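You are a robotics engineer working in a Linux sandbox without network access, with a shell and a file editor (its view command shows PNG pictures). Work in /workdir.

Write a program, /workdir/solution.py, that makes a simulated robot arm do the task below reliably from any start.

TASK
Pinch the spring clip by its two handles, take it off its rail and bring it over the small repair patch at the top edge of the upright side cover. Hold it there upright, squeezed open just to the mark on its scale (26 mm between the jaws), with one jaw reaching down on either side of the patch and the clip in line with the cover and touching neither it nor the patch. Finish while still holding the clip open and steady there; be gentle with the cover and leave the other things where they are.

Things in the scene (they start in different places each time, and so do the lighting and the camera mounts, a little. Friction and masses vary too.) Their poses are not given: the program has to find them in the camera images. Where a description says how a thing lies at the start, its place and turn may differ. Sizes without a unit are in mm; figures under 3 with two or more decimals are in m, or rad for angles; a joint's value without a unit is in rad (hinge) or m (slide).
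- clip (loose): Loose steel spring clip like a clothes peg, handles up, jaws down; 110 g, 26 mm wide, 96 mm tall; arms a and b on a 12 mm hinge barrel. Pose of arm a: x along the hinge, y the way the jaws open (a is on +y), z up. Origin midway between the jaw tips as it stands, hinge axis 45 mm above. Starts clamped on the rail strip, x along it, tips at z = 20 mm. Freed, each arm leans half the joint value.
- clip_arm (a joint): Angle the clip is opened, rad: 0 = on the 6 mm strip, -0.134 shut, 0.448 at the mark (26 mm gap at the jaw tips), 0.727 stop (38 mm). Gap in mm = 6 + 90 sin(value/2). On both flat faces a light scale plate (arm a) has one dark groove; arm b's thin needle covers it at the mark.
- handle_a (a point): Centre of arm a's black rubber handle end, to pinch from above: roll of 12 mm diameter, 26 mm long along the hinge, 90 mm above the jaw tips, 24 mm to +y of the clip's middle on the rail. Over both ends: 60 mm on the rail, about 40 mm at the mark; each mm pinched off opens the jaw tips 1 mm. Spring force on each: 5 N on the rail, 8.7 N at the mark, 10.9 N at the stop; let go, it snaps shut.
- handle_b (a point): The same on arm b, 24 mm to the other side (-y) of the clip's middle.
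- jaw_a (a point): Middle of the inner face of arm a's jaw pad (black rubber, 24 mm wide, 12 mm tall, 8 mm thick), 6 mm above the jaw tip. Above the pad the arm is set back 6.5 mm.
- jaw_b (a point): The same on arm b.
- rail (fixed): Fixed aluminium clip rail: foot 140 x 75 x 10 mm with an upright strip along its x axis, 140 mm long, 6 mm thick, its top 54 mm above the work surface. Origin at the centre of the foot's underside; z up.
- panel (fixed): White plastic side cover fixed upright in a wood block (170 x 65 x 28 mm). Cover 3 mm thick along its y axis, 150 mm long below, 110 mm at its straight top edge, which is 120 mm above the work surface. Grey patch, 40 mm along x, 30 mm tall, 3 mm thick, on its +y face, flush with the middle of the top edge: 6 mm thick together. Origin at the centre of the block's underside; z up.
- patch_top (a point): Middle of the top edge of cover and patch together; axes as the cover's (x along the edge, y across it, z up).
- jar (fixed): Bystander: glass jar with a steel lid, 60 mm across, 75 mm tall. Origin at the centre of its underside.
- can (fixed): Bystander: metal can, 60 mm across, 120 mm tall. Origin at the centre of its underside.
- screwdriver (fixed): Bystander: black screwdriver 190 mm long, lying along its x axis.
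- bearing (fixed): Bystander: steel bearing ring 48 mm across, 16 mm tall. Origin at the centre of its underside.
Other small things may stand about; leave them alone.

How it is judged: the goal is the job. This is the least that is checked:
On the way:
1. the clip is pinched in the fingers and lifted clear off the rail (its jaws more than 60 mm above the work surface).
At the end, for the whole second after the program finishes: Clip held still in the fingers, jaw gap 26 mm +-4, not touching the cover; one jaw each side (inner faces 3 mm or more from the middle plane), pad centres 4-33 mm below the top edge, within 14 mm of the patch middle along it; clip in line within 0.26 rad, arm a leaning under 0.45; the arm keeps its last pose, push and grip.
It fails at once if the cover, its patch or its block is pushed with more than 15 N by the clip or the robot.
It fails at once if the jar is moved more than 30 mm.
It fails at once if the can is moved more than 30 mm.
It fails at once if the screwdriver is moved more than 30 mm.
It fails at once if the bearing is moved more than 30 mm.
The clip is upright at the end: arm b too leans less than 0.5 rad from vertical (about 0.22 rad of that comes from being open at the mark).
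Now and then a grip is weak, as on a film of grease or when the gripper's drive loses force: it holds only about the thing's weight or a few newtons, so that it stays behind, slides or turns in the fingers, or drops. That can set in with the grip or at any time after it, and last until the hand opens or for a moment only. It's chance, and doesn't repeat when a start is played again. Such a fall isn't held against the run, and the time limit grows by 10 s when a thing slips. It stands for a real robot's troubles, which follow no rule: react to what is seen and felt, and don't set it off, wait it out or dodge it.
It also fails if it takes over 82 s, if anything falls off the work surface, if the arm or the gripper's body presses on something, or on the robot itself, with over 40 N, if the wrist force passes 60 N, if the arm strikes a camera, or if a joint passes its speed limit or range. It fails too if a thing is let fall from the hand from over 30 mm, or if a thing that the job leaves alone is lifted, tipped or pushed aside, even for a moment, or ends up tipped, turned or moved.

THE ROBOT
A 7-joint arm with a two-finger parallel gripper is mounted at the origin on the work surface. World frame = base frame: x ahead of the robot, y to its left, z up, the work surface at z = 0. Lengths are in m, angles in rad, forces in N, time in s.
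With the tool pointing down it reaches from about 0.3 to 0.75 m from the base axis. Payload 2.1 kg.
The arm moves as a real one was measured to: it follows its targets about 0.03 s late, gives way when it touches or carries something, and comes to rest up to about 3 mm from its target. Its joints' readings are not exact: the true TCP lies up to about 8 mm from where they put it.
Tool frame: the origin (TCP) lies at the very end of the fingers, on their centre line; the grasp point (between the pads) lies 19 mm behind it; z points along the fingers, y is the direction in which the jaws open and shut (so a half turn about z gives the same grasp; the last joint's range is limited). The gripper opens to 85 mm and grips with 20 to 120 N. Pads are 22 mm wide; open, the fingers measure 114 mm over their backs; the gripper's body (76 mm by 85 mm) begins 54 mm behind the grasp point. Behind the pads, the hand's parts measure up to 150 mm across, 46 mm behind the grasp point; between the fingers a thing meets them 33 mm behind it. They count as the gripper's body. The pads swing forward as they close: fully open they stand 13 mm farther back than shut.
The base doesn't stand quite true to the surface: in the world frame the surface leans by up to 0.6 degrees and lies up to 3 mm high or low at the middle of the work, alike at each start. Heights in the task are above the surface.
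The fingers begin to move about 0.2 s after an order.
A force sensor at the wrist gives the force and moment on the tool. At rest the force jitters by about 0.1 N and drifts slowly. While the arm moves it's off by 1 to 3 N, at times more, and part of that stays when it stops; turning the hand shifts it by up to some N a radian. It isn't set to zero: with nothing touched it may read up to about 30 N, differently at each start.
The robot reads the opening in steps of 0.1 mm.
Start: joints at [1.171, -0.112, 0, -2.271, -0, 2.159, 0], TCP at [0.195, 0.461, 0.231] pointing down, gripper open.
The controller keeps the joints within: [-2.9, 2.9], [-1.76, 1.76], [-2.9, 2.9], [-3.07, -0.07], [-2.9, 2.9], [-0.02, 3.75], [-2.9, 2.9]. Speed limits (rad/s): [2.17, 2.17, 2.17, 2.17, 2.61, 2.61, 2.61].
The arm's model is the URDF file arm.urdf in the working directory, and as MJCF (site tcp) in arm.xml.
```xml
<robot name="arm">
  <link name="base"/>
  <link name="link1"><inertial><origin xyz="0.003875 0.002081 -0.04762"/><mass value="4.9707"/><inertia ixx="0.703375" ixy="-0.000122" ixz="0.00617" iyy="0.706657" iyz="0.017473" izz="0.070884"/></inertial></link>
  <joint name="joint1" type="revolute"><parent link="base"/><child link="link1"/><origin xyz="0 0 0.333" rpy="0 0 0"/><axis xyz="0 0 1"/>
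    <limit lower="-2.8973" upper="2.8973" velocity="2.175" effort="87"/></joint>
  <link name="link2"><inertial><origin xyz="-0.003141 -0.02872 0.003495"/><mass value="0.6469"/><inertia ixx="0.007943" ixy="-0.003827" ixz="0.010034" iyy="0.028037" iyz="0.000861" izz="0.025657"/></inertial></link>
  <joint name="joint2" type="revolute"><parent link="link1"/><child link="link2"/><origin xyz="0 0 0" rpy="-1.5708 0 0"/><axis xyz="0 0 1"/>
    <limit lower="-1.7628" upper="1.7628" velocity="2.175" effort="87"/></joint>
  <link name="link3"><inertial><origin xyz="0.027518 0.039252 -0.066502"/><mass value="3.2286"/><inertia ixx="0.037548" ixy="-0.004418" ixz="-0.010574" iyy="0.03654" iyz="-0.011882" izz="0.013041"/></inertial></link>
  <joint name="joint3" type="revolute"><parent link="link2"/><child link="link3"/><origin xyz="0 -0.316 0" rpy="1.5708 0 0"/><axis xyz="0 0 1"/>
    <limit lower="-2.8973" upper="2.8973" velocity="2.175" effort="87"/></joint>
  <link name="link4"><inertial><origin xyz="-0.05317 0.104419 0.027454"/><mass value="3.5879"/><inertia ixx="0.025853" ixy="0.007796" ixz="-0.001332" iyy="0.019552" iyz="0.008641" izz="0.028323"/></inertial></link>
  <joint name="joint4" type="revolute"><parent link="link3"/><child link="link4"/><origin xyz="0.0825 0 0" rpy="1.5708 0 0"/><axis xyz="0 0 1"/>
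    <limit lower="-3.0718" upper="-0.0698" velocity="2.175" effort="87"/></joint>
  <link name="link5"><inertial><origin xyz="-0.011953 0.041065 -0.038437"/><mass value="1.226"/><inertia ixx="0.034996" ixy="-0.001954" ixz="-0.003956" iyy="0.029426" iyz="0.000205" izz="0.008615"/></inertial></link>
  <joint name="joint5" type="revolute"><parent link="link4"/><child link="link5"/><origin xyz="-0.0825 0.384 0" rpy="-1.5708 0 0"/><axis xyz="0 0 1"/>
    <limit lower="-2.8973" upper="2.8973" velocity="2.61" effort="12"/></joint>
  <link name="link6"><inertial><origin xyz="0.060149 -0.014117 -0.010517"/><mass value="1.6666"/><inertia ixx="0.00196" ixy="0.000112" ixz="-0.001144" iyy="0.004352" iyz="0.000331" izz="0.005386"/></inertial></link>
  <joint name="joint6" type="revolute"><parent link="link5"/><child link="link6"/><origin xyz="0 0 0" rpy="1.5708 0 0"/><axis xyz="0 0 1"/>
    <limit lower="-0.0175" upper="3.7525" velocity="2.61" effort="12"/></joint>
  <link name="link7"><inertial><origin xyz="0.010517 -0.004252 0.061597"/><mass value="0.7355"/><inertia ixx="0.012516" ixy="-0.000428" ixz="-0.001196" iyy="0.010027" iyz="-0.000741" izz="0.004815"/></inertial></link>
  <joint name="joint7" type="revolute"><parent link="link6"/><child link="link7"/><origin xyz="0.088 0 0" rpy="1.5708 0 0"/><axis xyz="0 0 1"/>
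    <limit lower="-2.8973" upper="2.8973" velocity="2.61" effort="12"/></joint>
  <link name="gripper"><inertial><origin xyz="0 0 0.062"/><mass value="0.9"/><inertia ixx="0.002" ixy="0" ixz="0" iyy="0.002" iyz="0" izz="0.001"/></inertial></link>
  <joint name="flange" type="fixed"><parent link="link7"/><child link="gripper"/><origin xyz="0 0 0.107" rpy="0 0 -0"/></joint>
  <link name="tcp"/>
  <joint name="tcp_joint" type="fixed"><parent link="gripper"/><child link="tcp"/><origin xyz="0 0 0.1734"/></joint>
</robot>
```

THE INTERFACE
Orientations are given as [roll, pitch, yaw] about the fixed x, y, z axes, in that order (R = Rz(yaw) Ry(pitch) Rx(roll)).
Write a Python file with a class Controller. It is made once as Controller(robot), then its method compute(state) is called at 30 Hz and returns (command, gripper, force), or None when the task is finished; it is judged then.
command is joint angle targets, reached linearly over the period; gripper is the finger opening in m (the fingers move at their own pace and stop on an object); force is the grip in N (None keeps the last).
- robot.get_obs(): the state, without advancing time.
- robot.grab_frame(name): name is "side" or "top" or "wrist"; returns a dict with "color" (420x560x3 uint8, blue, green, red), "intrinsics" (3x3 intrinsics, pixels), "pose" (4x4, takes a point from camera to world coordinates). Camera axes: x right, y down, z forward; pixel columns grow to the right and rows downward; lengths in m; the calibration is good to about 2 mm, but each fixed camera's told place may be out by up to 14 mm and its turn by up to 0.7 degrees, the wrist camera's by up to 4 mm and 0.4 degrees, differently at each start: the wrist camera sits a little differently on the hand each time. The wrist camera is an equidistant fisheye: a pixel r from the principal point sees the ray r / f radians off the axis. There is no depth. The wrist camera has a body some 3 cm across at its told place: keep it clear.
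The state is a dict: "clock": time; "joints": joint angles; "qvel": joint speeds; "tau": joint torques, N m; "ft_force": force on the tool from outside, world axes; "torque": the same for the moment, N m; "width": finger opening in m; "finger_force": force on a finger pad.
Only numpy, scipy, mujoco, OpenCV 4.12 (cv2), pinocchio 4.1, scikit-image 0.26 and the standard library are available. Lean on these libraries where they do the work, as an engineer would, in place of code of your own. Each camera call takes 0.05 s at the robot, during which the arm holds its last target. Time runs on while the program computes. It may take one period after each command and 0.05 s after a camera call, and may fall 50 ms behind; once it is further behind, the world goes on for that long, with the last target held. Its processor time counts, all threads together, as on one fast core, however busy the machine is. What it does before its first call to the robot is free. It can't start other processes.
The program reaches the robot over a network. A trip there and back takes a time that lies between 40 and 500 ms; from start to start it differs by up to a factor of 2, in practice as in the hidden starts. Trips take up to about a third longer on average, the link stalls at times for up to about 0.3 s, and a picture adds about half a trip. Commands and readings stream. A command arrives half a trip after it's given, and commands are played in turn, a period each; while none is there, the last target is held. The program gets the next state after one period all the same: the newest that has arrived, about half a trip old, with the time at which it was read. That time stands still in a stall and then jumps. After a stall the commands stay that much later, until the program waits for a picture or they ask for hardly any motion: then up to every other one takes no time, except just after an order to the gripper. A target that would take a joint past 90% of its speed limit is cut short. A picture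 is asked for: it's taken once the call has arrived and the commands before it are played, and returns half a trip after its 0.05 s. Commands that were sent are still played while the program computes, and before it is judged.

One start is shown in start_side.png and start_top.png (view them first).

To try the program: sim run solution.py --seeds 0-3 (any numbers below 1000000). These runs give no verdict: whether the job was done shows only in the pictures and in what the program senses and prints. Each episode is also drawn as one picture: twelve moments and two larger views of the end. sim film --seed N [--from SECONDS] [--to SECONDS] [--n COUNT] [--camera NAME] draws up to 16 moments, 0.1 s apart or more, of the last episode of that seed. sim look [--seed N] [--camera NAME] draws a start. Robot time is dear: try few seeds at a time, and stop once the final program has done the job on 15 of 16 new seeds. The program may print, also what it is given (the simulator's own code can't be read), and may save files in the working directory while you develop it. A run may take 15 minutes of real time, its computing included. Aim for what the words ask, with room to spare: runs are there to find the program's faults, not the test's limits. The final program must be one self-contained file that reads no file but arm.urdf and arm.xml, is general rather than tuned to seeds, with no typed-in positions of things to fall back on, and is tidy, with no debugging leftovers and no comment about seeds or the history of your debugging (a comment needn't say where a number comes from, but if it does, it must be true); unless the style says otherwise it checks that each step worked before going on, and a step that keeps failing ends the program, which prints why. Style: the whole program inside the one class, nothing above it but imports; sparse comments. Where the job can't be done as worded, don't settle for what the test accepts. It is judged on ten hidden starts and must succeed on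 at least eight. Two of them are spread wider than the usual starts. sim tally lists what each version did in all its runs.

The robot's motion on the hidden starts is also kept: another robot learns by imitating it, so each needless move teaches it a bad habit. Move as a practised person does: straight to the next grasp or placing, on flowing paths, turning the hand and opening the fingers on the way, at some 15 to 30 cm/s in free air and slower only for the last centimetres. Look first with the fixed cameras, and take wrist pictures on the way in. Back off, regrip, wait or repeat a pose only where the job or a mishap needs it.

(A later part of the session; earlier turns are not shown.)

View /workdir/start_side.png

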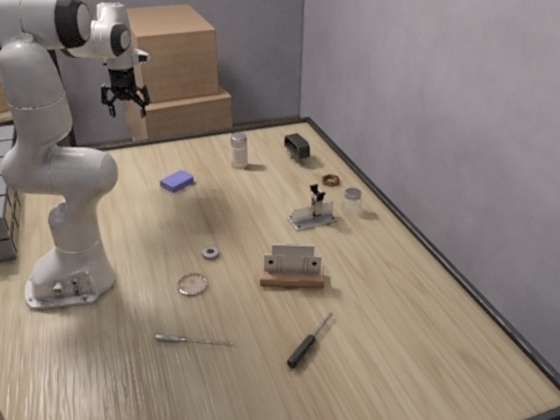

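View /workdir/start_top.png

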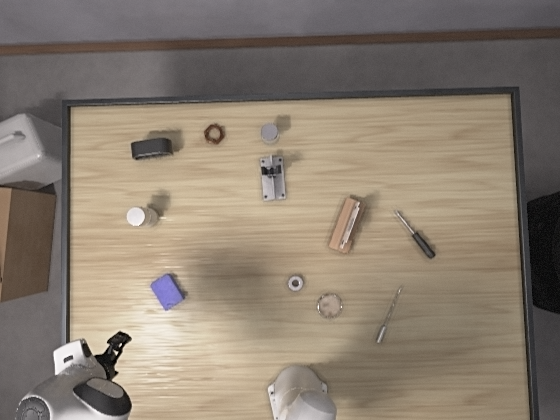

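```bash
cd /workdir; cat > solution.py <<'E'
import cv2
import mujoco
import numpy as np
from scipy import ndimage
from scipy.optimize import least_squares
from scipy.spatial.transform import Rotation


class Controller:
    """Takes the spring clip off its rail and holds it, open to the mark, astride the patch.

    Poses are 4x4 matrices. The clip's frame lies on its hinge: x along it, z towards the handles.
    """

    RATE = 30
    SPEED_LIMITS = np.array([2.17] * 4 + [2.61] * 3)
    JOINT_LOW = np.array([-2.9, -1.76, -2.9, -3.07, -2.9, -0.02, -2.9]) + 0.04
    JOINT_HIGH = np.array([2.9, 1.76, 2.9, -0.07, 2.9, 3.75, 2.9]) - 0.04
    DOWN = np.diag([1.0, -1.0, -1.0, 1.0])

    OPEN, PINCH, MARK = 0.085, 0.056, 0.039
    GRIP = 30.0
    MARK_ANGLE = 0.448
    HINGE_ON_RAIL = 0.065
    COVER_TOP = 0.12
    JAW_DEPTH = 0.017

    # Weights of an edge's outward steps: brightness, size of the brightness step, saturation.
    DARK, BRIGHT, PLASTIC, WOOD = (1, 0, 0), (-0.7, 0.3, 0.5), (0, 1, 1), (0, 1, -1)

    class Mishap(Exception):
        pass

    def __init__(self, robot):
        cv2.setNumThreads(1)
        self.model = mujoco.MjModel.from_xml_path("arm.xml")
        self.data = mujoco.MjData(self.model)
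        self.robot = robot
        self.script = self.run()
        self.state = self.q = None
        self.width = self.OPEN
        self.mount_error = np.eye(4)
        self.holding = False

    def compute(self, state):
        self.state = state
        if self.q is None:
            self.q = np.array(state["joints"], float)
        try:
            next(self.script)
        except StopIteration:
            return None
        return self.q.copy(), self.width, self.GRIP

    # The job

    def run(self):
        try:
            clip = self.survey()
            yield from self.pick(clip)
            yield from self.present()
            print("Done: the clip is held open at the mark astride the patch.")
        except self.Mishap as mishap:
            print("Giving up:", mishap)

    def pick(self, guess):
        hover = guess @ self.pose([-0.008, 0, 0.105]) @ self.DOWN
        here = self.fk(self.q)[:3, 3]
        yield from self.move(hover, via=[self.raised(0.3 * here + 0.7 * hover[:3, 3], 0.21)])
        frame = yield from self.wrist_picture()
        self.calibrate_mount(frame)
        clip = self.find_standing_clip(frame, guess)
        bias = clip[:2, 3] - guess[:2, 3]
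        self.cover[:2, 3] += bias
        self.rail[:2, 3] += bias

        grasp = clip @ self.pose([0, 0, 0.045 - 0.021]) @ self.DOWN
        self.width = 0.08
        yield from self.move(grasp, via=[grasp[:3, 3] + 0.055 * clip[:3, 2]], slow=0.02)
        self.width = self.PINCH
        yield from self.wait(0.3)
        # Squeezing lengthens both clip and fingers, so the hand rises to keep the hinge off the strip.
        steps = self.plan(self.pose(0.009 * clip[:3, 2]) @ grasp, speed=0.02)
        for i, q in enumerate(steps):
            self.q = q
            self.width = np.interp(i, [0, 0.7 * len(steps)], [self.PINCH, self.MARK])
            yield
        if not (yield from self.until(self.grip_sound, 1.6)):
            raise self.Mishap("the pinch did not open the clip")
        self.holding = True
        self.in_hand = self.pose([0, 0, -0.023 + 0.049]) @ self.DOWN

    def present(self):
        here = self.fk(self.q)[:3, 3]
        side = np.sign((here - self.cover[:3, 3]) @ self.cover[:3, 1])
        view = self.cover @ self.pose([0.015, 0.045 * side, 0.225]) @ self.DOWN
        yield from self.move(view, via=[self.raised(here, 0.235)], round_off=0.07)
        frame = yield from self.wrist_picture()
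        self.find_held_clip(frame)
        self.find_cover(frame, 0.028)
        self.find_patch(frame)
        goal = self.straddle()
        yield from self.move(goal, via=[self.raised(goal[:3, 3], view[2, 3])], round_off=0.025, slow=0.03)
        for _ in range(4):
            frame = yield from self.wrist_picture()
            self.find_held_clip(frame)
            self.find_cover(frame, 0)
            goal = self.straddle()
            error = np.linalg.inv(goal) @ frame["tool"] @ self.pose([0, 0, 0.065])
            error = error[:3, 3] - [0, 0, 0.065]
            self.note("error", error)
            if np.all(np.abs(error) < [0.005, 0.0025, 0.006]):
                self.check_grip()
                return
            yield from self.move(goal @ np.linalg.inv(frame["tool"]) @ self.fk(self.q), speed=0.04)
        raise self.Mishap("the clip does not settle over the patch")

    def straddle(self):
        """Tool pose that puts the held clip upright astride the patch."""
        hinge = [0, 0.0015 * self.patch_side, self.COVER_TOP - self.JAW_DEPTH + 0.0375]
        return self.cover @ self.pose(hinge) @ np.linalg.inv(self.in_hand)

    def note(self, *a):
        pass

    def grip_sound(self):
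        return abs(self.state["width"] - self.MARK) < 0.0015 and self.state["finger_force"] > 5

    def check_grip(self):
        if self.holding and not self.grip_sound():
            raise self.Mishap("the clip slipped")

    # Motion

    @staticmethod
    def pose(position, turn=(0, 0, 0)):
        T = np.eye(4)
        T[:3, :3] = Rotation.from_rotvec(turn).as_matrix()
        T[:3, 3] = position
        return T

    @staticmethod
    def apply(T, points):
        return np.asarray(points) @ T[:3, :3].T + T[:3, 3]

    @staticmethod
    def raised(point, z):
        return np.array([point[0], point[1], max(z, point[2])])

    def fk(self, q):
        self.data.qpos[:] = q
        mujoco.mj_kinematics(self.model, self.data)
        T = np.eye(4)
        T[:3, :3] = self.data.site_xmat[0].reshape(3, 3)
        T[:3, 3] = self.data.site_xpos[0]
        return T

    def ik(self, position, rotation, q):
        q, J = q.copy(), np.zeros((6, 7))
        free = np.array([1, 1, 0.05, 1, 1, 1, 1])
        for _ in range(12):
            T = self.fk(q)
            error = np.r_[position - T[:3, 3], cv2.Rodrigues(rotation @ T[:3, :3].T)[0].ravel()]
            if np.abs(error).max() < 3e-5:
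                break
            mujoco.mj_comPos(self.model, self.data)
            mujoco.mj_jacSite(self.model, self.data, J[:3], J[3:], 0)
            q += free * (J.T @ np.linalg.solve(J * free @ J.T + 2e-4 * np.eye(6), error))
            q = np.clip(q, self.JOINT_LOW, self.JOINT_HIGH)
        if np.abs(error).max() > 0.01:
            raise self.Mishap("a pose is out of reach")
        return q

    def plan(self, goal, via=(), speed=0.28, slow=0.0, round_off=0.3):
        """Joint targets, one per period, along a path with rounded corners; its last `slow` metres are crept."""
        start = self.fk(self.q)
        corners = np.array([start[:3, 3], *via, goal[:3, 3]])
        path, t = [corners[:1]], np.linspace(0, 1, 15)[:, None]
        for a, b, c in zip(corners, corners[1:], corners[2:]):
            share = 0.95 if len(via) == 1 else 0.5
            a, c = (b + (p - b) * min(share, round_off / (np.linalg.norm(p - b) + 1e-9)) for p in (a, c))
            path.append((1 - t) ** 2 * a + 2 * t * (1 - t) * b + t ** 2 * c)
        path = np.vstack(path + [corners[-1:]])
        along = np.r_[0, np.cumsum(np.linalg.norm(np.diff(path, axis=0), axis=1) + 1e-7)]
        turn = cv2.Rodrigues(goal[:3, :3] @ start[:3, :3].T)[0].ravel()

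        s = np.linspace(0, along[-1], 200)
        left = s[-1] - s
        v = np.minimum(speed, np.sqrt(1.6 * np.minimum(s, left)) + 0.01)
        if slow:
            v = np.minimum(v, np.sqrt(0.06 ** 2 + 1.2 * np.maximum(left - slow, 0)))
        clock = np.r_[0, np.cumsum(2 * np.diff(s) / (v[1:] + v[:-1]))]
        clock *= max(1, np.linalg.norm(turn) / 0.7 / clock[-1])
        while True:
            ticks = np.interp(np.arange(-3, clock[-1] * self.RATE + 4) / self.RATE, clock, s)
            ticks = ndimage.uniform_filter1d(ticks, 7, mode="nearest")[1:]
            share = np.clip(ticks / max(s[-1] - slow, 0.6 * s[-1]), 0, 1)
            steps = [self.q]
            for d, u in zip(ticks, share * share * (3 - 2 * share)):
                position = [np.interp(d, along, axis) for axis in path.T]
                steps.append(self.ik(position, cv2.Rodrigues(u * turn)[0] @ start[:3, :3], steps[-1]))
            load = np.max(np.abs(np.diff(steps, axis=0)) * self.RATE / self.SPEED_LIMITS)
            if load < 0.7:
                return steps[1:]
            if clock[-1] > 12:
                raise self.Mishap("no smooth path")
            clock *= load / 0.62

    def move(self, goal, **options):
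        for q in self.plan(goal, **options):
            self.check_grip()
            self.q = q
            yield

    def wait(self, seconds):
        for _ in range(round(seconds * self.RATE)):
            yield

    def until(self, condition, seconds):
        for _ in range(round(seconds * self.RATE)):
            if condition():
                return True
            yield
        return False

    # Pictures

    def picture(self, name):
        """A frame with its brightness and saturation, both relative to the table's."""
        frame = dict(self.robot.grab_frame(name), fisheye=name == "wrist")
        self.state = self.robot.get_obs()
        image = cv2.GaussianBlur(frame["color"].astype(np.float32), (0, 0), 0.7)
        blue, green, red = cv2.split(image)
        warmth, value = np.log((red + 8) / (blue + 8)), (blue + green + red) / 3
        wood = (warmth[::4, ::4] > 0.15) & (value[::4, ::4] > 35)
        frame["sat"] = warmth / np.median(warmth[::4, ::4][wood])
        frame["value"] = value / np.median(value[::4, ::4][wood])
        return frame

    def wrist_picture(self):
        yield from self.wait(0.1)
        frame = self.picture("wrist")
        self.check_grip()
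        frame["tool"] = tool = self.fk(self.state["joints"])
        frame["pose"] = tool @ self.mount_error @ np.linalg.inv(tool) @ frame["pose"]
        return frame

    @staticmethod
    def project(frame, points):
        T, K = frame["pose"].astype(points.dtype), frame["intrinsics"].astype(points.dtype)
        c = ((points.reshape(-1, 3) - T[:3, 3]) @ T[:3, :3]).reshape(points.shape)
        if frame["fisheye"]:
            r = np.hypot(c[..., 0], c[..., 1]) + 1e-9
            scale = np.arctan2(r, c[..., 2]) / r
        else:
            scale = 1 / np.maximum(c[..., 2], 1e-3)
        return c[..., :2] * (scale * K[0, 0])[..., None] + K[:2, 2]

    @staticmethod
    def sample(image, pixels, fill=0):
        grid = np.ascontiguousarray(pixels, np.float32).reshape(-1, pixels.shape[-2], 2)
        values = cv2.remap(image, grid, None, cv2.INTER_LINEAR, borderValue=fill)
        return values.reshape(pixels.shape[:-1] + image.shape[2:])

    @staticmethod
    def lattice(*axes):
        return np.stack(np.meshgrid(*axes, indexing="ij"), -1).reshape(-1, len(axes))

    # Finding things with the fixed cameras

    def survey(self):
        """Sets the rough poses of rail and cover and returns that of the clip."""
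        top, side = self.picture("top"), self.picture("side")
        self.step = 0.005
        self.xs, self.ys = np.arange(0.2, 0.85, self.step), np.arange(-0.55, 0.55, self.step)
        self.yaws = np.arange(30) * np.pi / 30
        self.rail = self.best_pose(self.rail_scores(top), 0.42, "rail")
        self.cover = self.best_pose(self.cover_scores(top, side), 0.7, "cover")
        places = np.arange(-0.065, 0.066, 0.002)
        handles = self.lattice([-0.01, 0, 0.01], [-0.025, -0.019, 0.019, 0.025], [0.108])
        points = self.apply(self.rail, handles + places[:, None, None] * [1, 0, 0])
        shade = self.sample(top["value"], self.project(top, points)).mean(1)
        return self.rail @ self.pose([places[shade.argmin()], 0, self.HINGE_ON_RAIL])

    def plane(self, frame, image, z, fill, pad):
        """The image laid out on the level plane at height z."""
        xs, ys = (a[0] + self.step * np.arange(-pad, len(a) + pad) for a in (self.xs, self.ys))
        points = self.lattice(xs, ys, [z]).reshape(len(xs), len(ys), 3)
        return self.sample(image, self.project(frame, points), fill)

    def shifted_mean(self, layers, points, yaw, pad):
        turn = self.pose([0, 0, 0], [0, 0, yaw])
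        cells = np.rint(self.apply(turn, points)[:, :2] / self.step).astype(int) + pad
        total = sum(layers[z][i:i + len(self.xs), j:j + len(self.ys)] for (i, j), z in zip(cells, points[:, 2]))
        return total / len(points)

    def sweep(self, frame, image, groups, fill, pad=24):
        """Mean of the image over each group of model points, for every yaw and place on the table."""
        layers = {z: self.plane(frame, image, z, fill, pad) for z in np.unique(np.vstack(groups)[:, 2])}
        return [np.array([self.shifted_mean(layers, g, yaw, pad) for yaw in self.yaws]) for g in groups]

    def ring(self, x, y, z, inset):
        return np.vstack([self.lattice(np.linspace(inset - x, x - inset, 7), [-y, y], [z]),
                          self.lattice([-x, x], np.linspace(inset - y, y - inset, 3), [z])])

    def rail_scores(self, top):
        grey = np.clip(1 - np.abs(top["sat"]), 0, 0.8) * np.clip(top["value"] / 0.45, 0, 1) ** 2
        foot = self.lattice(np.linspace(-0.063, 0.063, 7), [-0.031, -0.015, 0.015, 0.031], [0.01])
        inside, around = self.sweep(top, grey, [foot, self.ring(0.08, 0.047, 0.01, 0.02)], 0.3)
        return inside - around

    def cover_scores(self, top, side, pad=24):
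        """The cover is paler than the table and its block more saturated, with a sharp outline."""
        edge = self.lattice(np.linspace(-0.05, 0.05, 9), [0], [0.11])
        groups = [edge, self.ring(0.08, 0.026, 0.028, 0.008), self.ring(0.097, 0.044, 0.028, 0.02)]
        cover, block, around = self.sweep(top, np.clip(top["sat"], 0.6, 1.3), groups, 1)
        scores = np.minimum(around - cover, 2 * (block - np.maximum(around, 0.95))) + 0.3 * (block - cover)

        face = np.vstack([edge[::2], self.lattice(np.linspace(-0.066, 0.066, 7), [0], [0.045, 0.075])])
        foot = self.lattice(np.linspace(-0.075, 0.075, 9), [0], [0, 0.018])
        halo = np.vstack([edge[::2] + [0, 0, 0.025], self.lattice([-0.09, 0.09], [0], [0.075, 0.11])])
        cover, block, around = self.sweep(side, np.clip(side["sat"], 0.6, 1.3), [face, foot, halo], 1)
        # The two cameras may disagree by a few centimetres.
        scores += ndimage.maximum_filter(np.minimum(1 - cover, block - 1) + (block - cover) / 2, (3, 13, 13),
                                         mode=("wrap", "nearest", "nearest"))

        gx, gy = np.gradient(self.plane(top, np.log(top["value"] + 0.1), 0.028, 0, pad))
        ends = [self.lattice([x], np.linspace(-0.027, 0.027, 4), [0]) for x in (-0.085, 0.085)]
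        sides = [self.lattice(np.linspace(-0.072, 0.072, 12), [y], [0]) for y in (-0.0325, 0.0325)]
        for k, yaw in enumerate(self.yaws):
            c, s = float(np.cos(yaw)), float(np.sin(yaw))
            lengthwise = (np.abs(c * gx + s * gy) - np.abs(c * gy - s * gx)) / 0.08
            found = [self.shifted_mean({0: layer}, line, yaw, pad)
                     for layer, lines in ((np.clip(lengthwise, 0, 1), ends), (np.clip(-lengthwise, 0, 1), sides))
                     for line in lines]
            scores[k] += np.mean(np.sqrt(found), 0) ** 2
        return scores

    def best_pose(self, scores, least, name):
        k, i, j = np.unravel_index(scores.argmax(), scores.shape)
        self.note(name, scores.max())
        if scores.max() < least:
            raise self.Mishap(f"the {name} is not to be seen")
        # Of the two like turns, take the one that keeps the wrist camera towards the base.
        bearing = np.arctan2(self.ys[j], self.xs[i])
        yaw = bearing + (self.yaws[k] - bearing + np.pi / 2) % np.pi - np.pi / 2
        return self.pose([self.xs[i], self.ys[j], 0], [0, 0, yaw])

    # Fitting edge models to wrist pictures

    @staticmethod
    def edge(a, b, outward, kind, count):
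        """Samples of a straight edge. Rows: the point, one further along, one further out, the weights."""
        a, b = np.array(a, float), np.array(b, float)
        points = a + (np.arange(count)[:, None] + 0.5) / count * (b - a)
        ahead = points + 5e-4 * (b - a) / np.linalg.norm(b - a)
        return np.stack([points, ahead, points + 5e-4 * np.array(outward), np.tile(kind, (count, 1))], 1)

    def normals(self, frame, T, edges):
        point, ahead, out = self.project(frame, self.apply(T, edges[:, :3])).transpose(1, 0, 2)
        normal = (ahead - point)[:, ::-1] * [1, -1]
        normal *= np.where(np.sum(normal * (out - point), 1) < 0, -1, 1)[:, None]
        return point, normal / (np.linalg.norm(normal, axis=1, keepdims=True) + 1e-12)

    def slopes(self, frame, blur, hidden):
        channels = np.sqrt(frame["value"]), 0.3 * np.clip(frame["sat"], 0.2, 1.5)
        channels = [cv2.GaussianBlur(c, (0, 0), blur) for c in channels]
        slopes = cv2.merge([cv2.Sobel(c, cv2.CV_32F, *d, scale=(blur + 1) / 4)
                            for c in channels for d in ((1, 0), (0, 1))])
        if hidden is not None:
            cv2.fillConvexPoly(slopes, hidden, (0, 0, 0, 0))
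        return slopes

    def response(self, slopes, pixels, normal, edges):
        g = self.sample(slopes, pixels)
        (nx, ny), w = normal.T.astype(np.float32), edges[:, 3].T.astype(np.float32)
        light, sat = g[..., 0] * nx + g[..., 1] * ny, g[..., 2] * nx + g[..., 3] * ny
        askew = np.abs(g[..., 0] * ny - g[..., 1] * nx)
        return w[0] * light + w[1] * np.abs(light) + w[2] * sat - 0.5 * askew

    def fit(self, frame, edges, guess, spread, grid, cap, hidden=None):
        """Pose of an edge model near the guess, and the share of its edges found there.

        spread: expected error of the guess (shift and turn, in its own axes); grid: offsets to try first;
        cap: the contrast at which an edge counts in full.
        """
        starts = [np.zeros(6)]
        if grid is not None:
            offsets = self.lattice(*grid)
            turns = Rotation.from_rotvec(offsets[:, 3:]).as_matrix()
            local = edges[:, 0] @ turns.transpose(0, 2, 1) + offsets[:, None, :3]
            pixels = self.project(dict(frame, pose=np.linalg.inv(guess) @ frame["pose"]), local.astype(np.float32))
            found = self.response(self.slopes(frame, 2, hidden), pixels, self.normals(frame, guess, edges)[1], edges)
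            scores = np.tanh(found / cap).mean(1).reshape([len(axis) for axis in grid])
            peaks = np.flatnonzero(scores == ndimage.maximum_filter(scores, 3))
            starts = offsets[peaks[np.argsort(-scores.ravel()[peaks])[:4]]]
        slopes = self.slopes(frame, 0.6, hidden)
        fits = [self.refine(frame, slopes, edges, guess, x, np.array(spread), cap) for x in starts]
        score, x = max(fits, key=lambda fit: fit[0])
        return guess @ self.pose(x[:3], x[3:]), score

    def refine(self, frame, slopes, edges, guess, x, spread, cap):
        def place(x):
            return self.apply(guess, edges[:, 0] @ cv2.Rodrigues(x[3:])[0].T + x[:3])

        for reach in (5, 3, 2):
            point, normal = self.normals(frame, guess @ self.pose(x[:3], x[3:]), edges)
            steps = np.arange(-reach, reach + 0.1, 0.25)
            found = self.response(slopes, point + steps[:, None, None] * normal, normal, edges)
            best = (found * np.exp(-0.5 * (steps[:, None] / reach) ** 2)).argmax(0)
            target = point + steps[best, None] * normal
            weight = np.clip(found[best, np.arange(len(best))] / cap, 0, 1)

            def residual(u):
                miss = np.sum((self.project(frame, place(u * spread)) - target) * normal, 1)
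                return np.r_[weight * np.arcsinh(miss / 0.7), u]

            x = least_squares(residual, x / spread, max_nfev=5).x * spread
        found = self.response(slopes, self.project(frame, place(x)), normal, edges)
        return np.tanh(found / cap).mean() - 0.002 * np.sum((x / spread) ** 2), x

    def calibrate_mount(self, frame):
        """Corrects the wrist camera's place on the hand from the outline of the open pads."""
        edges = []
        for s in (-1, 1):
            y = s * self.state["width"] / 2
            edges += [self.edge([-0.009, y, -0.013], [0.008, y, -0.013], [0, -s, 0], self.DARK, 8),
                      self.edge([0.011, y, -0.017], [0.011, y, -0.034], [0, -s, 0], self.DARK, 8),
                      self.edge([-0.011, y + s * 0.0005, -0.013], [-0.011, y + s * 0.006, -0.013], [-1, 0, 0], self.DARK, 5)]
        shifts = np.arange(-0.008, 0.0081, 0.001)
        grid = [shifts, shifts, shifts[::2], [0], [0], [0]]
        seen, score = self.fit(frame, np.vstack(edges), frame["tool"], [0.004] * 3 + [0.003] * 3, grid, 0.1)
        self.note("pads", score, frame, np.vstack(edges), seen, frame["tool"])
        if score > 0.5:
            correction = np.linalg.inv(seen) @ frame["tool"]
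            self.mount_error = correction @ self.mount_error
            frame["pose"] = frame["tool"] @ np.linalg.inv(seen) @ frame["pose"]

    def clip_edges(self, frame, clip, angle, held):
        """Outlines of the handle rolls and jaw pads, as seen from above and from -x."""
        eye = self.apply(np.linalg.inv(clip), frame["pose"][:3, 3])
        edges = []
        for s in (-1, 1):
            arm = self.pose([0, 0, 0], [s * angle / 2, 0, 0]) @ np.diag([1, s, 1, 1])
            centre = self.apply(arm, [0, 0.024, 0.045])
            up = (eye - centre) * [0, 1, 1] / np.linalg.norm((eye - centre)[1:])
            out = s * np.array([0, up[2], -up[1]])
            rim = centre + 0.006 * out
            if not held:
                edges.append(self.edge(rim - [0.012, 0, 0], rim + [0.012, 0, 0], out, self.DARK, 10))
            for x, arc in ((0.013, np.linspace(0.1, 2.9, 11)), (-0.013, np.linspace(-0.1, -1.1, 4))):
                rays = np.cos(arc)[:, None] * out + np.sin(arc)[:, None] * up
                points = centre + 0.006 * rays + [x, 0, 0]
                edges += [self.edge(a, b, ray + [np.sign(x), 0, 0], self.DARK, 1)
                          for a, b, ray in zip(points, points[1:], rays)]
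            tip, heel, back = self.apply(arm, [[-0.012, 0.003, -0.045], [-0.012, 0.003, -0.033], [-0.012, 0.011, -0.045]])
            edges.append(self.edge(tip, back, [-1, 0, 0], self.DARK, 5 if held else 3))
            if held:
                edges += [self.edge(tip, heel, [0, -s, 0], self.DARK, 3),
                          self.edge(heel, heel + [0.004, 0, 0], [0, -s, 0], self.DARK, 3)]
        return np.vstack(edges)

    def find_standing_clip(self, frame, guess):
        shifts = np.arange(-0.036, 0.0361, 0.002)
        grid = [shifts, shifts, [-0.006, 0.006], [0], [0], np.linspace(-0.14, 0.14, 5)]
        edges = self.clip_edges(frame, guess, 0, False)
        clip, score = self.fit(frame, edges, guess, [0.03, 0.03, 0.006, 0.004, 0.004, 0.15], grid, 0.15)
        edges = self.clip_edges(frame, clip, 0, False)
        clip, score = self.fit(frame, edges, clip, [0.003, 0.003, 0.004, 0.004, 0.004, 0.05], None, 0.15)
        self.note("clip", score, frame, edges, clip, guess)
        if score < 0.4:
            raise self.Mishap("the clip is not where it was expected")
        return clip

    def find_held_clip(self, frame):
        # The guess is moved to the line between the handles, which the clip turns about when it slips.
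        lever = self.pose([0, 0, 0.049])
        guess = frame["tool"] @ self.in_hand
        edges = self.clip_edges(frame, guess, self.MARK_ANGLE, True)
        edges[:, :3, 2] -= 0.049
        grid = [np.linspace(-0.008, 0.008, 9), [0], np.linspace(-0.018, 0.006, 7),
                np.linspace(-0.2, 0.2, 17), np.linspace(-0.2, 0.2, 17), [0]]
        seen, score = self.fit(frame, edges, guess @ lever, [0.004, 0.0007, 0.006, 0.08, 0.08, 0.01], grid, 0.15)
        self.note("held", score, frame, edges, seen, guess @ lever)
        if score < 0.3:
            raise self.Mishap("the clip is not to be seen in the fingers")
        self.in_hand = np.linalg.inv(frame["tool"]) @ seen @ np.linalg.inv(lever)

    def clip_outline(self, frame):
        """Image region that the held clip and the hand may hide."""
        box = np.vstack([self.lattice([-0.016, 0.016], [-0.026, 0.026], [-0.045]),
                         self.lattice([-0.018, 0.018], [-0.035, 0.035], [0.02, 0.07])])
        pixels = self.project(frame, self.apply(frame["tool"] @ self.in_hand, box))
        return cv2.convexHull(pixels.astype(np.int32))

    def find_cover(self, frame, reach):
        eye = self.apply(np.linalg.inv(self.cover), frame["pose"][:3, 3])
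        near = np.sign(eye[1])
        edges = []
        for s in (-1, 1):
            edges += [self.edge([-0.08, s * 0.0325, 0.028], [0.08, s * 0.0325, 0.028], [0, s, 0], self.WOOD, 10),
                      self.edge([s * 0.085, -0.03, 0.028], [s * 0.085, 0.03, 0.028], [s, 0, 0], self.WOOD, 10)]
            for x0, x1, z0, z1, count in ((0.022, 0.055, 0.086, 0.12, 7), (0.057, 0.075, 0.028, 0.086, 3)):
                edges += [self.edge([s * x0, y, z1], [s * x1, y, z1], [0, y * 500, 0], self.BRIGHT, count)
                          for y in (-0.0015, 0.0015)]
                edges.append(self.edge([s * x1, -0.001, z1], [s * x1, 0.001, z1], [s, 0, 0], self.BRIGHT, 1))
                if abs(eye[1]) > 0.025:
                    y = near * 0.0015
                    edges.append(self.edge([s * x1, y, z0], [s * x1, y, z1], [s, 0, 0], self.PLASTIC, 3))
        edges = np.vstack(edges)
        grid, spread = None, [0.002, 0.003, 0.0015, 0.002, 0.002, 0.015]
        if reach:
            shifts = np.arange(-reach, reach + 1e-4, 0.002)
            grid = [shifts[::2], shifts, [-0.004, 0.004], [0], [0], np.linspace(-0.18, 0.18, 13)]
            spread = [0.03, 0.03, 0.006, 0.006, 0.006, 0.15]
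        cover, score = self.fit(frame, edges, self.cover, spread, grid, 0.07, self.clip_outline(frame))
        self.note("cover", score, frame, edges, cover, self.cover)
        if score < 0.15:
            raise self.Mishap("the cover is not where it was expected")
        self.cover = cover

    def find_patch(self, frame):
        """Which face carries the patch: there the middle of the top edge looks unlike its ends."""
        xs = np.r_[np.linspace(-0.017, 0.0, 5), np.linspace(-0.04, -0.024, 5)]
        pixels = self.project(frame, self.apply(self.cover, self.lattice(xs, [-0.003, 0.003], [self.COVER_TOP])))
        look = self.sample(cv2.merge([frame["value"], frame["sat"]]), pixels).reshape(2, 5, 2, 2).mean(1)
        contrast = np.abs(look[0] - look[1]).sum(1)
        self.patch_side = 1 if contrast[1] > contrast[0] else -1
        self.note("patch", contrast, self.patch_side)
E
cat > dev/hook.py <<'E'

import pickle as _p, time as _t, hashlib as _h
_Base=Controller
class Controller(_Base):
    def __init__(s,robot):
        super().__init__(robot); s.L=[]; s.N=[]; s.F=[]; s.tag='%d'%(_t.time_ns()%10**9); print('tag',s.tag)
        np.set_printoptions(precision=3,suppress=True,linewidth=170)
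    def picture(s,name):
        f=super().picture(name); s.F.append((name,{k:f[k] for k in('color','pose','intrinsics')},s.state,s.q.copy())); return f
    def note(s,name,*a):
        t='%.1f'%s.state['clock']
        if len(a)==5:
            sc,f,e,T,G=a; D=np.linalg.inv(G)@T
            print(t,name,'%.2f'%sc,(D[:3,3]*1e3).round(1),Rotation.from_matrix(D[:3,:3]).as_rotvec())
            s.N.append((name,len(s.F)-1,s.project(f,s.apply(T,e[:,0]))))
        else: print(t,name,*a)
    def compute(s,st):
        t0=_t.process_time()
        try: r=super().compute(st)
        except Exception:
            import traceback; traceback.print_exc(); r=None
        s.L.append((st,s.q.copy(),s.width,_t.process_time()-t0))
        if r is None:
            print('end',st['clock'],st['width'],st['finger_force'],'cpu',[round(l[3],2) for l in s.L if l[3]>.05])
            _p.dump((s.F,s.N,s.L),open('/workdir/dev/runs/%s.pkl'%s.tag,'wb'))
        return r
E
cat > dev/go.sh <<'E'
#!/bin/bash
cd /workdir; mkdir -p dev/runs; cat solution.py dev/hook.py $2 > dev/test.py; sim run dev/test.py --seeds $1 | tee dev/last.txt; cat dev/last.txt >> dev/all.txt
python - <<'P'
import re,os
t=open('dev/last.txt').read()
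for s,g in re.findall(r'seed (\d+):.*?tag (\d+)',t,re.S):
    if os.path.exists(f'dev/runs/{g}.pkl'): os.replace(f'dev/runs/{g}.pkl',f'dev/runs/s{s}.pkl')
P
E
chmod +x dev/go.sh
cat > dev/show.py <<'E'
import sys,pickle,cv2,numpy as np
rows=[]
for s in sys.argv[1:]:
    F,N,L=pickle.load(open(f'dev/runs/s{s}.pkl','rb')); r=[]
    for k,(n,f,_,_) in enumerate(F):
        if n!='wrist': continue
        I=cv2.resize((255*(f['color'][40:380,140:420]/255.)**.7).astype(np.uint8),None,fx=2,fy=2,interpolation=cv2.INTER_CUBIC)
        for name,j,P in N:
            if j==k:
                for p in P: cv2.circle(I,tuple(((p-[140,40]+.5)*2-.5).round().astype(int).tolist()),1,(0,255,0) if name!='cover' else (0,0,255),-1)
        r.append(I)
    r=(r+[np.zeros((680,560,3),np.uint8)]*3)[:3]; rows.append(np.hstack(r))
cv2.imwrite('dev/z.png',np.vstack(rows))
E
dev/go.sh 0-1; python dev/show.py 0 1
```

View /workdir/dev/z.png

```text
seed 0: ran (16.08 s, 1.34 s of it while the program computed)
  peaks (forces smoothed over 0.04 s; joint_speed as a share of its limit): {'wrist_N': 3.55, 'joint_speed': 0.36}
  printed:
    tag 615324305
    1.2 rail 0.64250714
    1.2 cover 1.4073951
    5.9 pads 0.94 [ 3.6 -1.4 -4.3] [-0.001  0.001 -0.001]
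    5.9 clip 0.91 [ 3.6 -8.  -1.4] [-0.001 -0.015 -0.033]
    11.9 held 0.81 [-5.7  0.1  0.3] [ 0.009 -0.044 -0.001]
    11.9 cover 0.46 [ 8.  11.1  3.6] [-0.003 -0.011 -0.038]
    11.9 patch [0.036 0.823] 1
    14.4 held 0.85 [ 0.   0.  -0.1] [ 0.001  0.    -0.001]
    14.4 cover 0.43 [-0.5  1.4 -0.9] [ 0.001 -0.    -0.002]
    14.4 error [-0.     0.001  0.001]
    Done: the clip is held open at the mark astride the patch.
    end 13.725 0.039215 8.460577726364136 cpu [1.14, 0.73, 0.05, 1.82, 0.86]
seed 1: ran (14.91 s, 1.1 s of it while the program computed)
  peaks (forces smoothed over 0.04 s; joint_speed as a share of its limit): {'wrist_N': 3.43, 'joint_speed': 0.29}
  printed:
    tag 617554398
    1.4 rail 0.649491
    1.4 cover 1.3574431
    4.7 pads 0.93 [ 3.1  2.8 -3.4] [-0.001  0.001 -0.001]
    4.7 clip 0.88 [ -0.3 -23.   -2.3] [-0.002 -0.008 -0.069]
    10.5 held 0.84 [-5.4  0.2  0.2] [-0.01  -0.049 -0.002]
    10.5 cover 0.43 [-9.6 -2.8  4. ] [ 0.009 -0.011 -0.012]
    10.5 patch [0.115 0.581] 1
    13.1 held 0.79 [-0.2  0.2  0.4] [-0.    -0.001 -0.002]
    13.1 cover 0.39 [ 0.3 -1.3 -1.7] [ 0.   -0.    0.01]
    13.1 error [-0.002 -0.001 -0.001]
    Done: the clip is held open at the mark astride the patch.
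    end 12.2583 0.039215 8.44190463423729 cpu [1.16, 1.0, 0.05, 1.89, 1.12]
seed 0 drawn, picture: /workdir/pics/film_6_0.png
seed 1 drawn, picture: /workdir/pics/film_6_1.png
2 run
```

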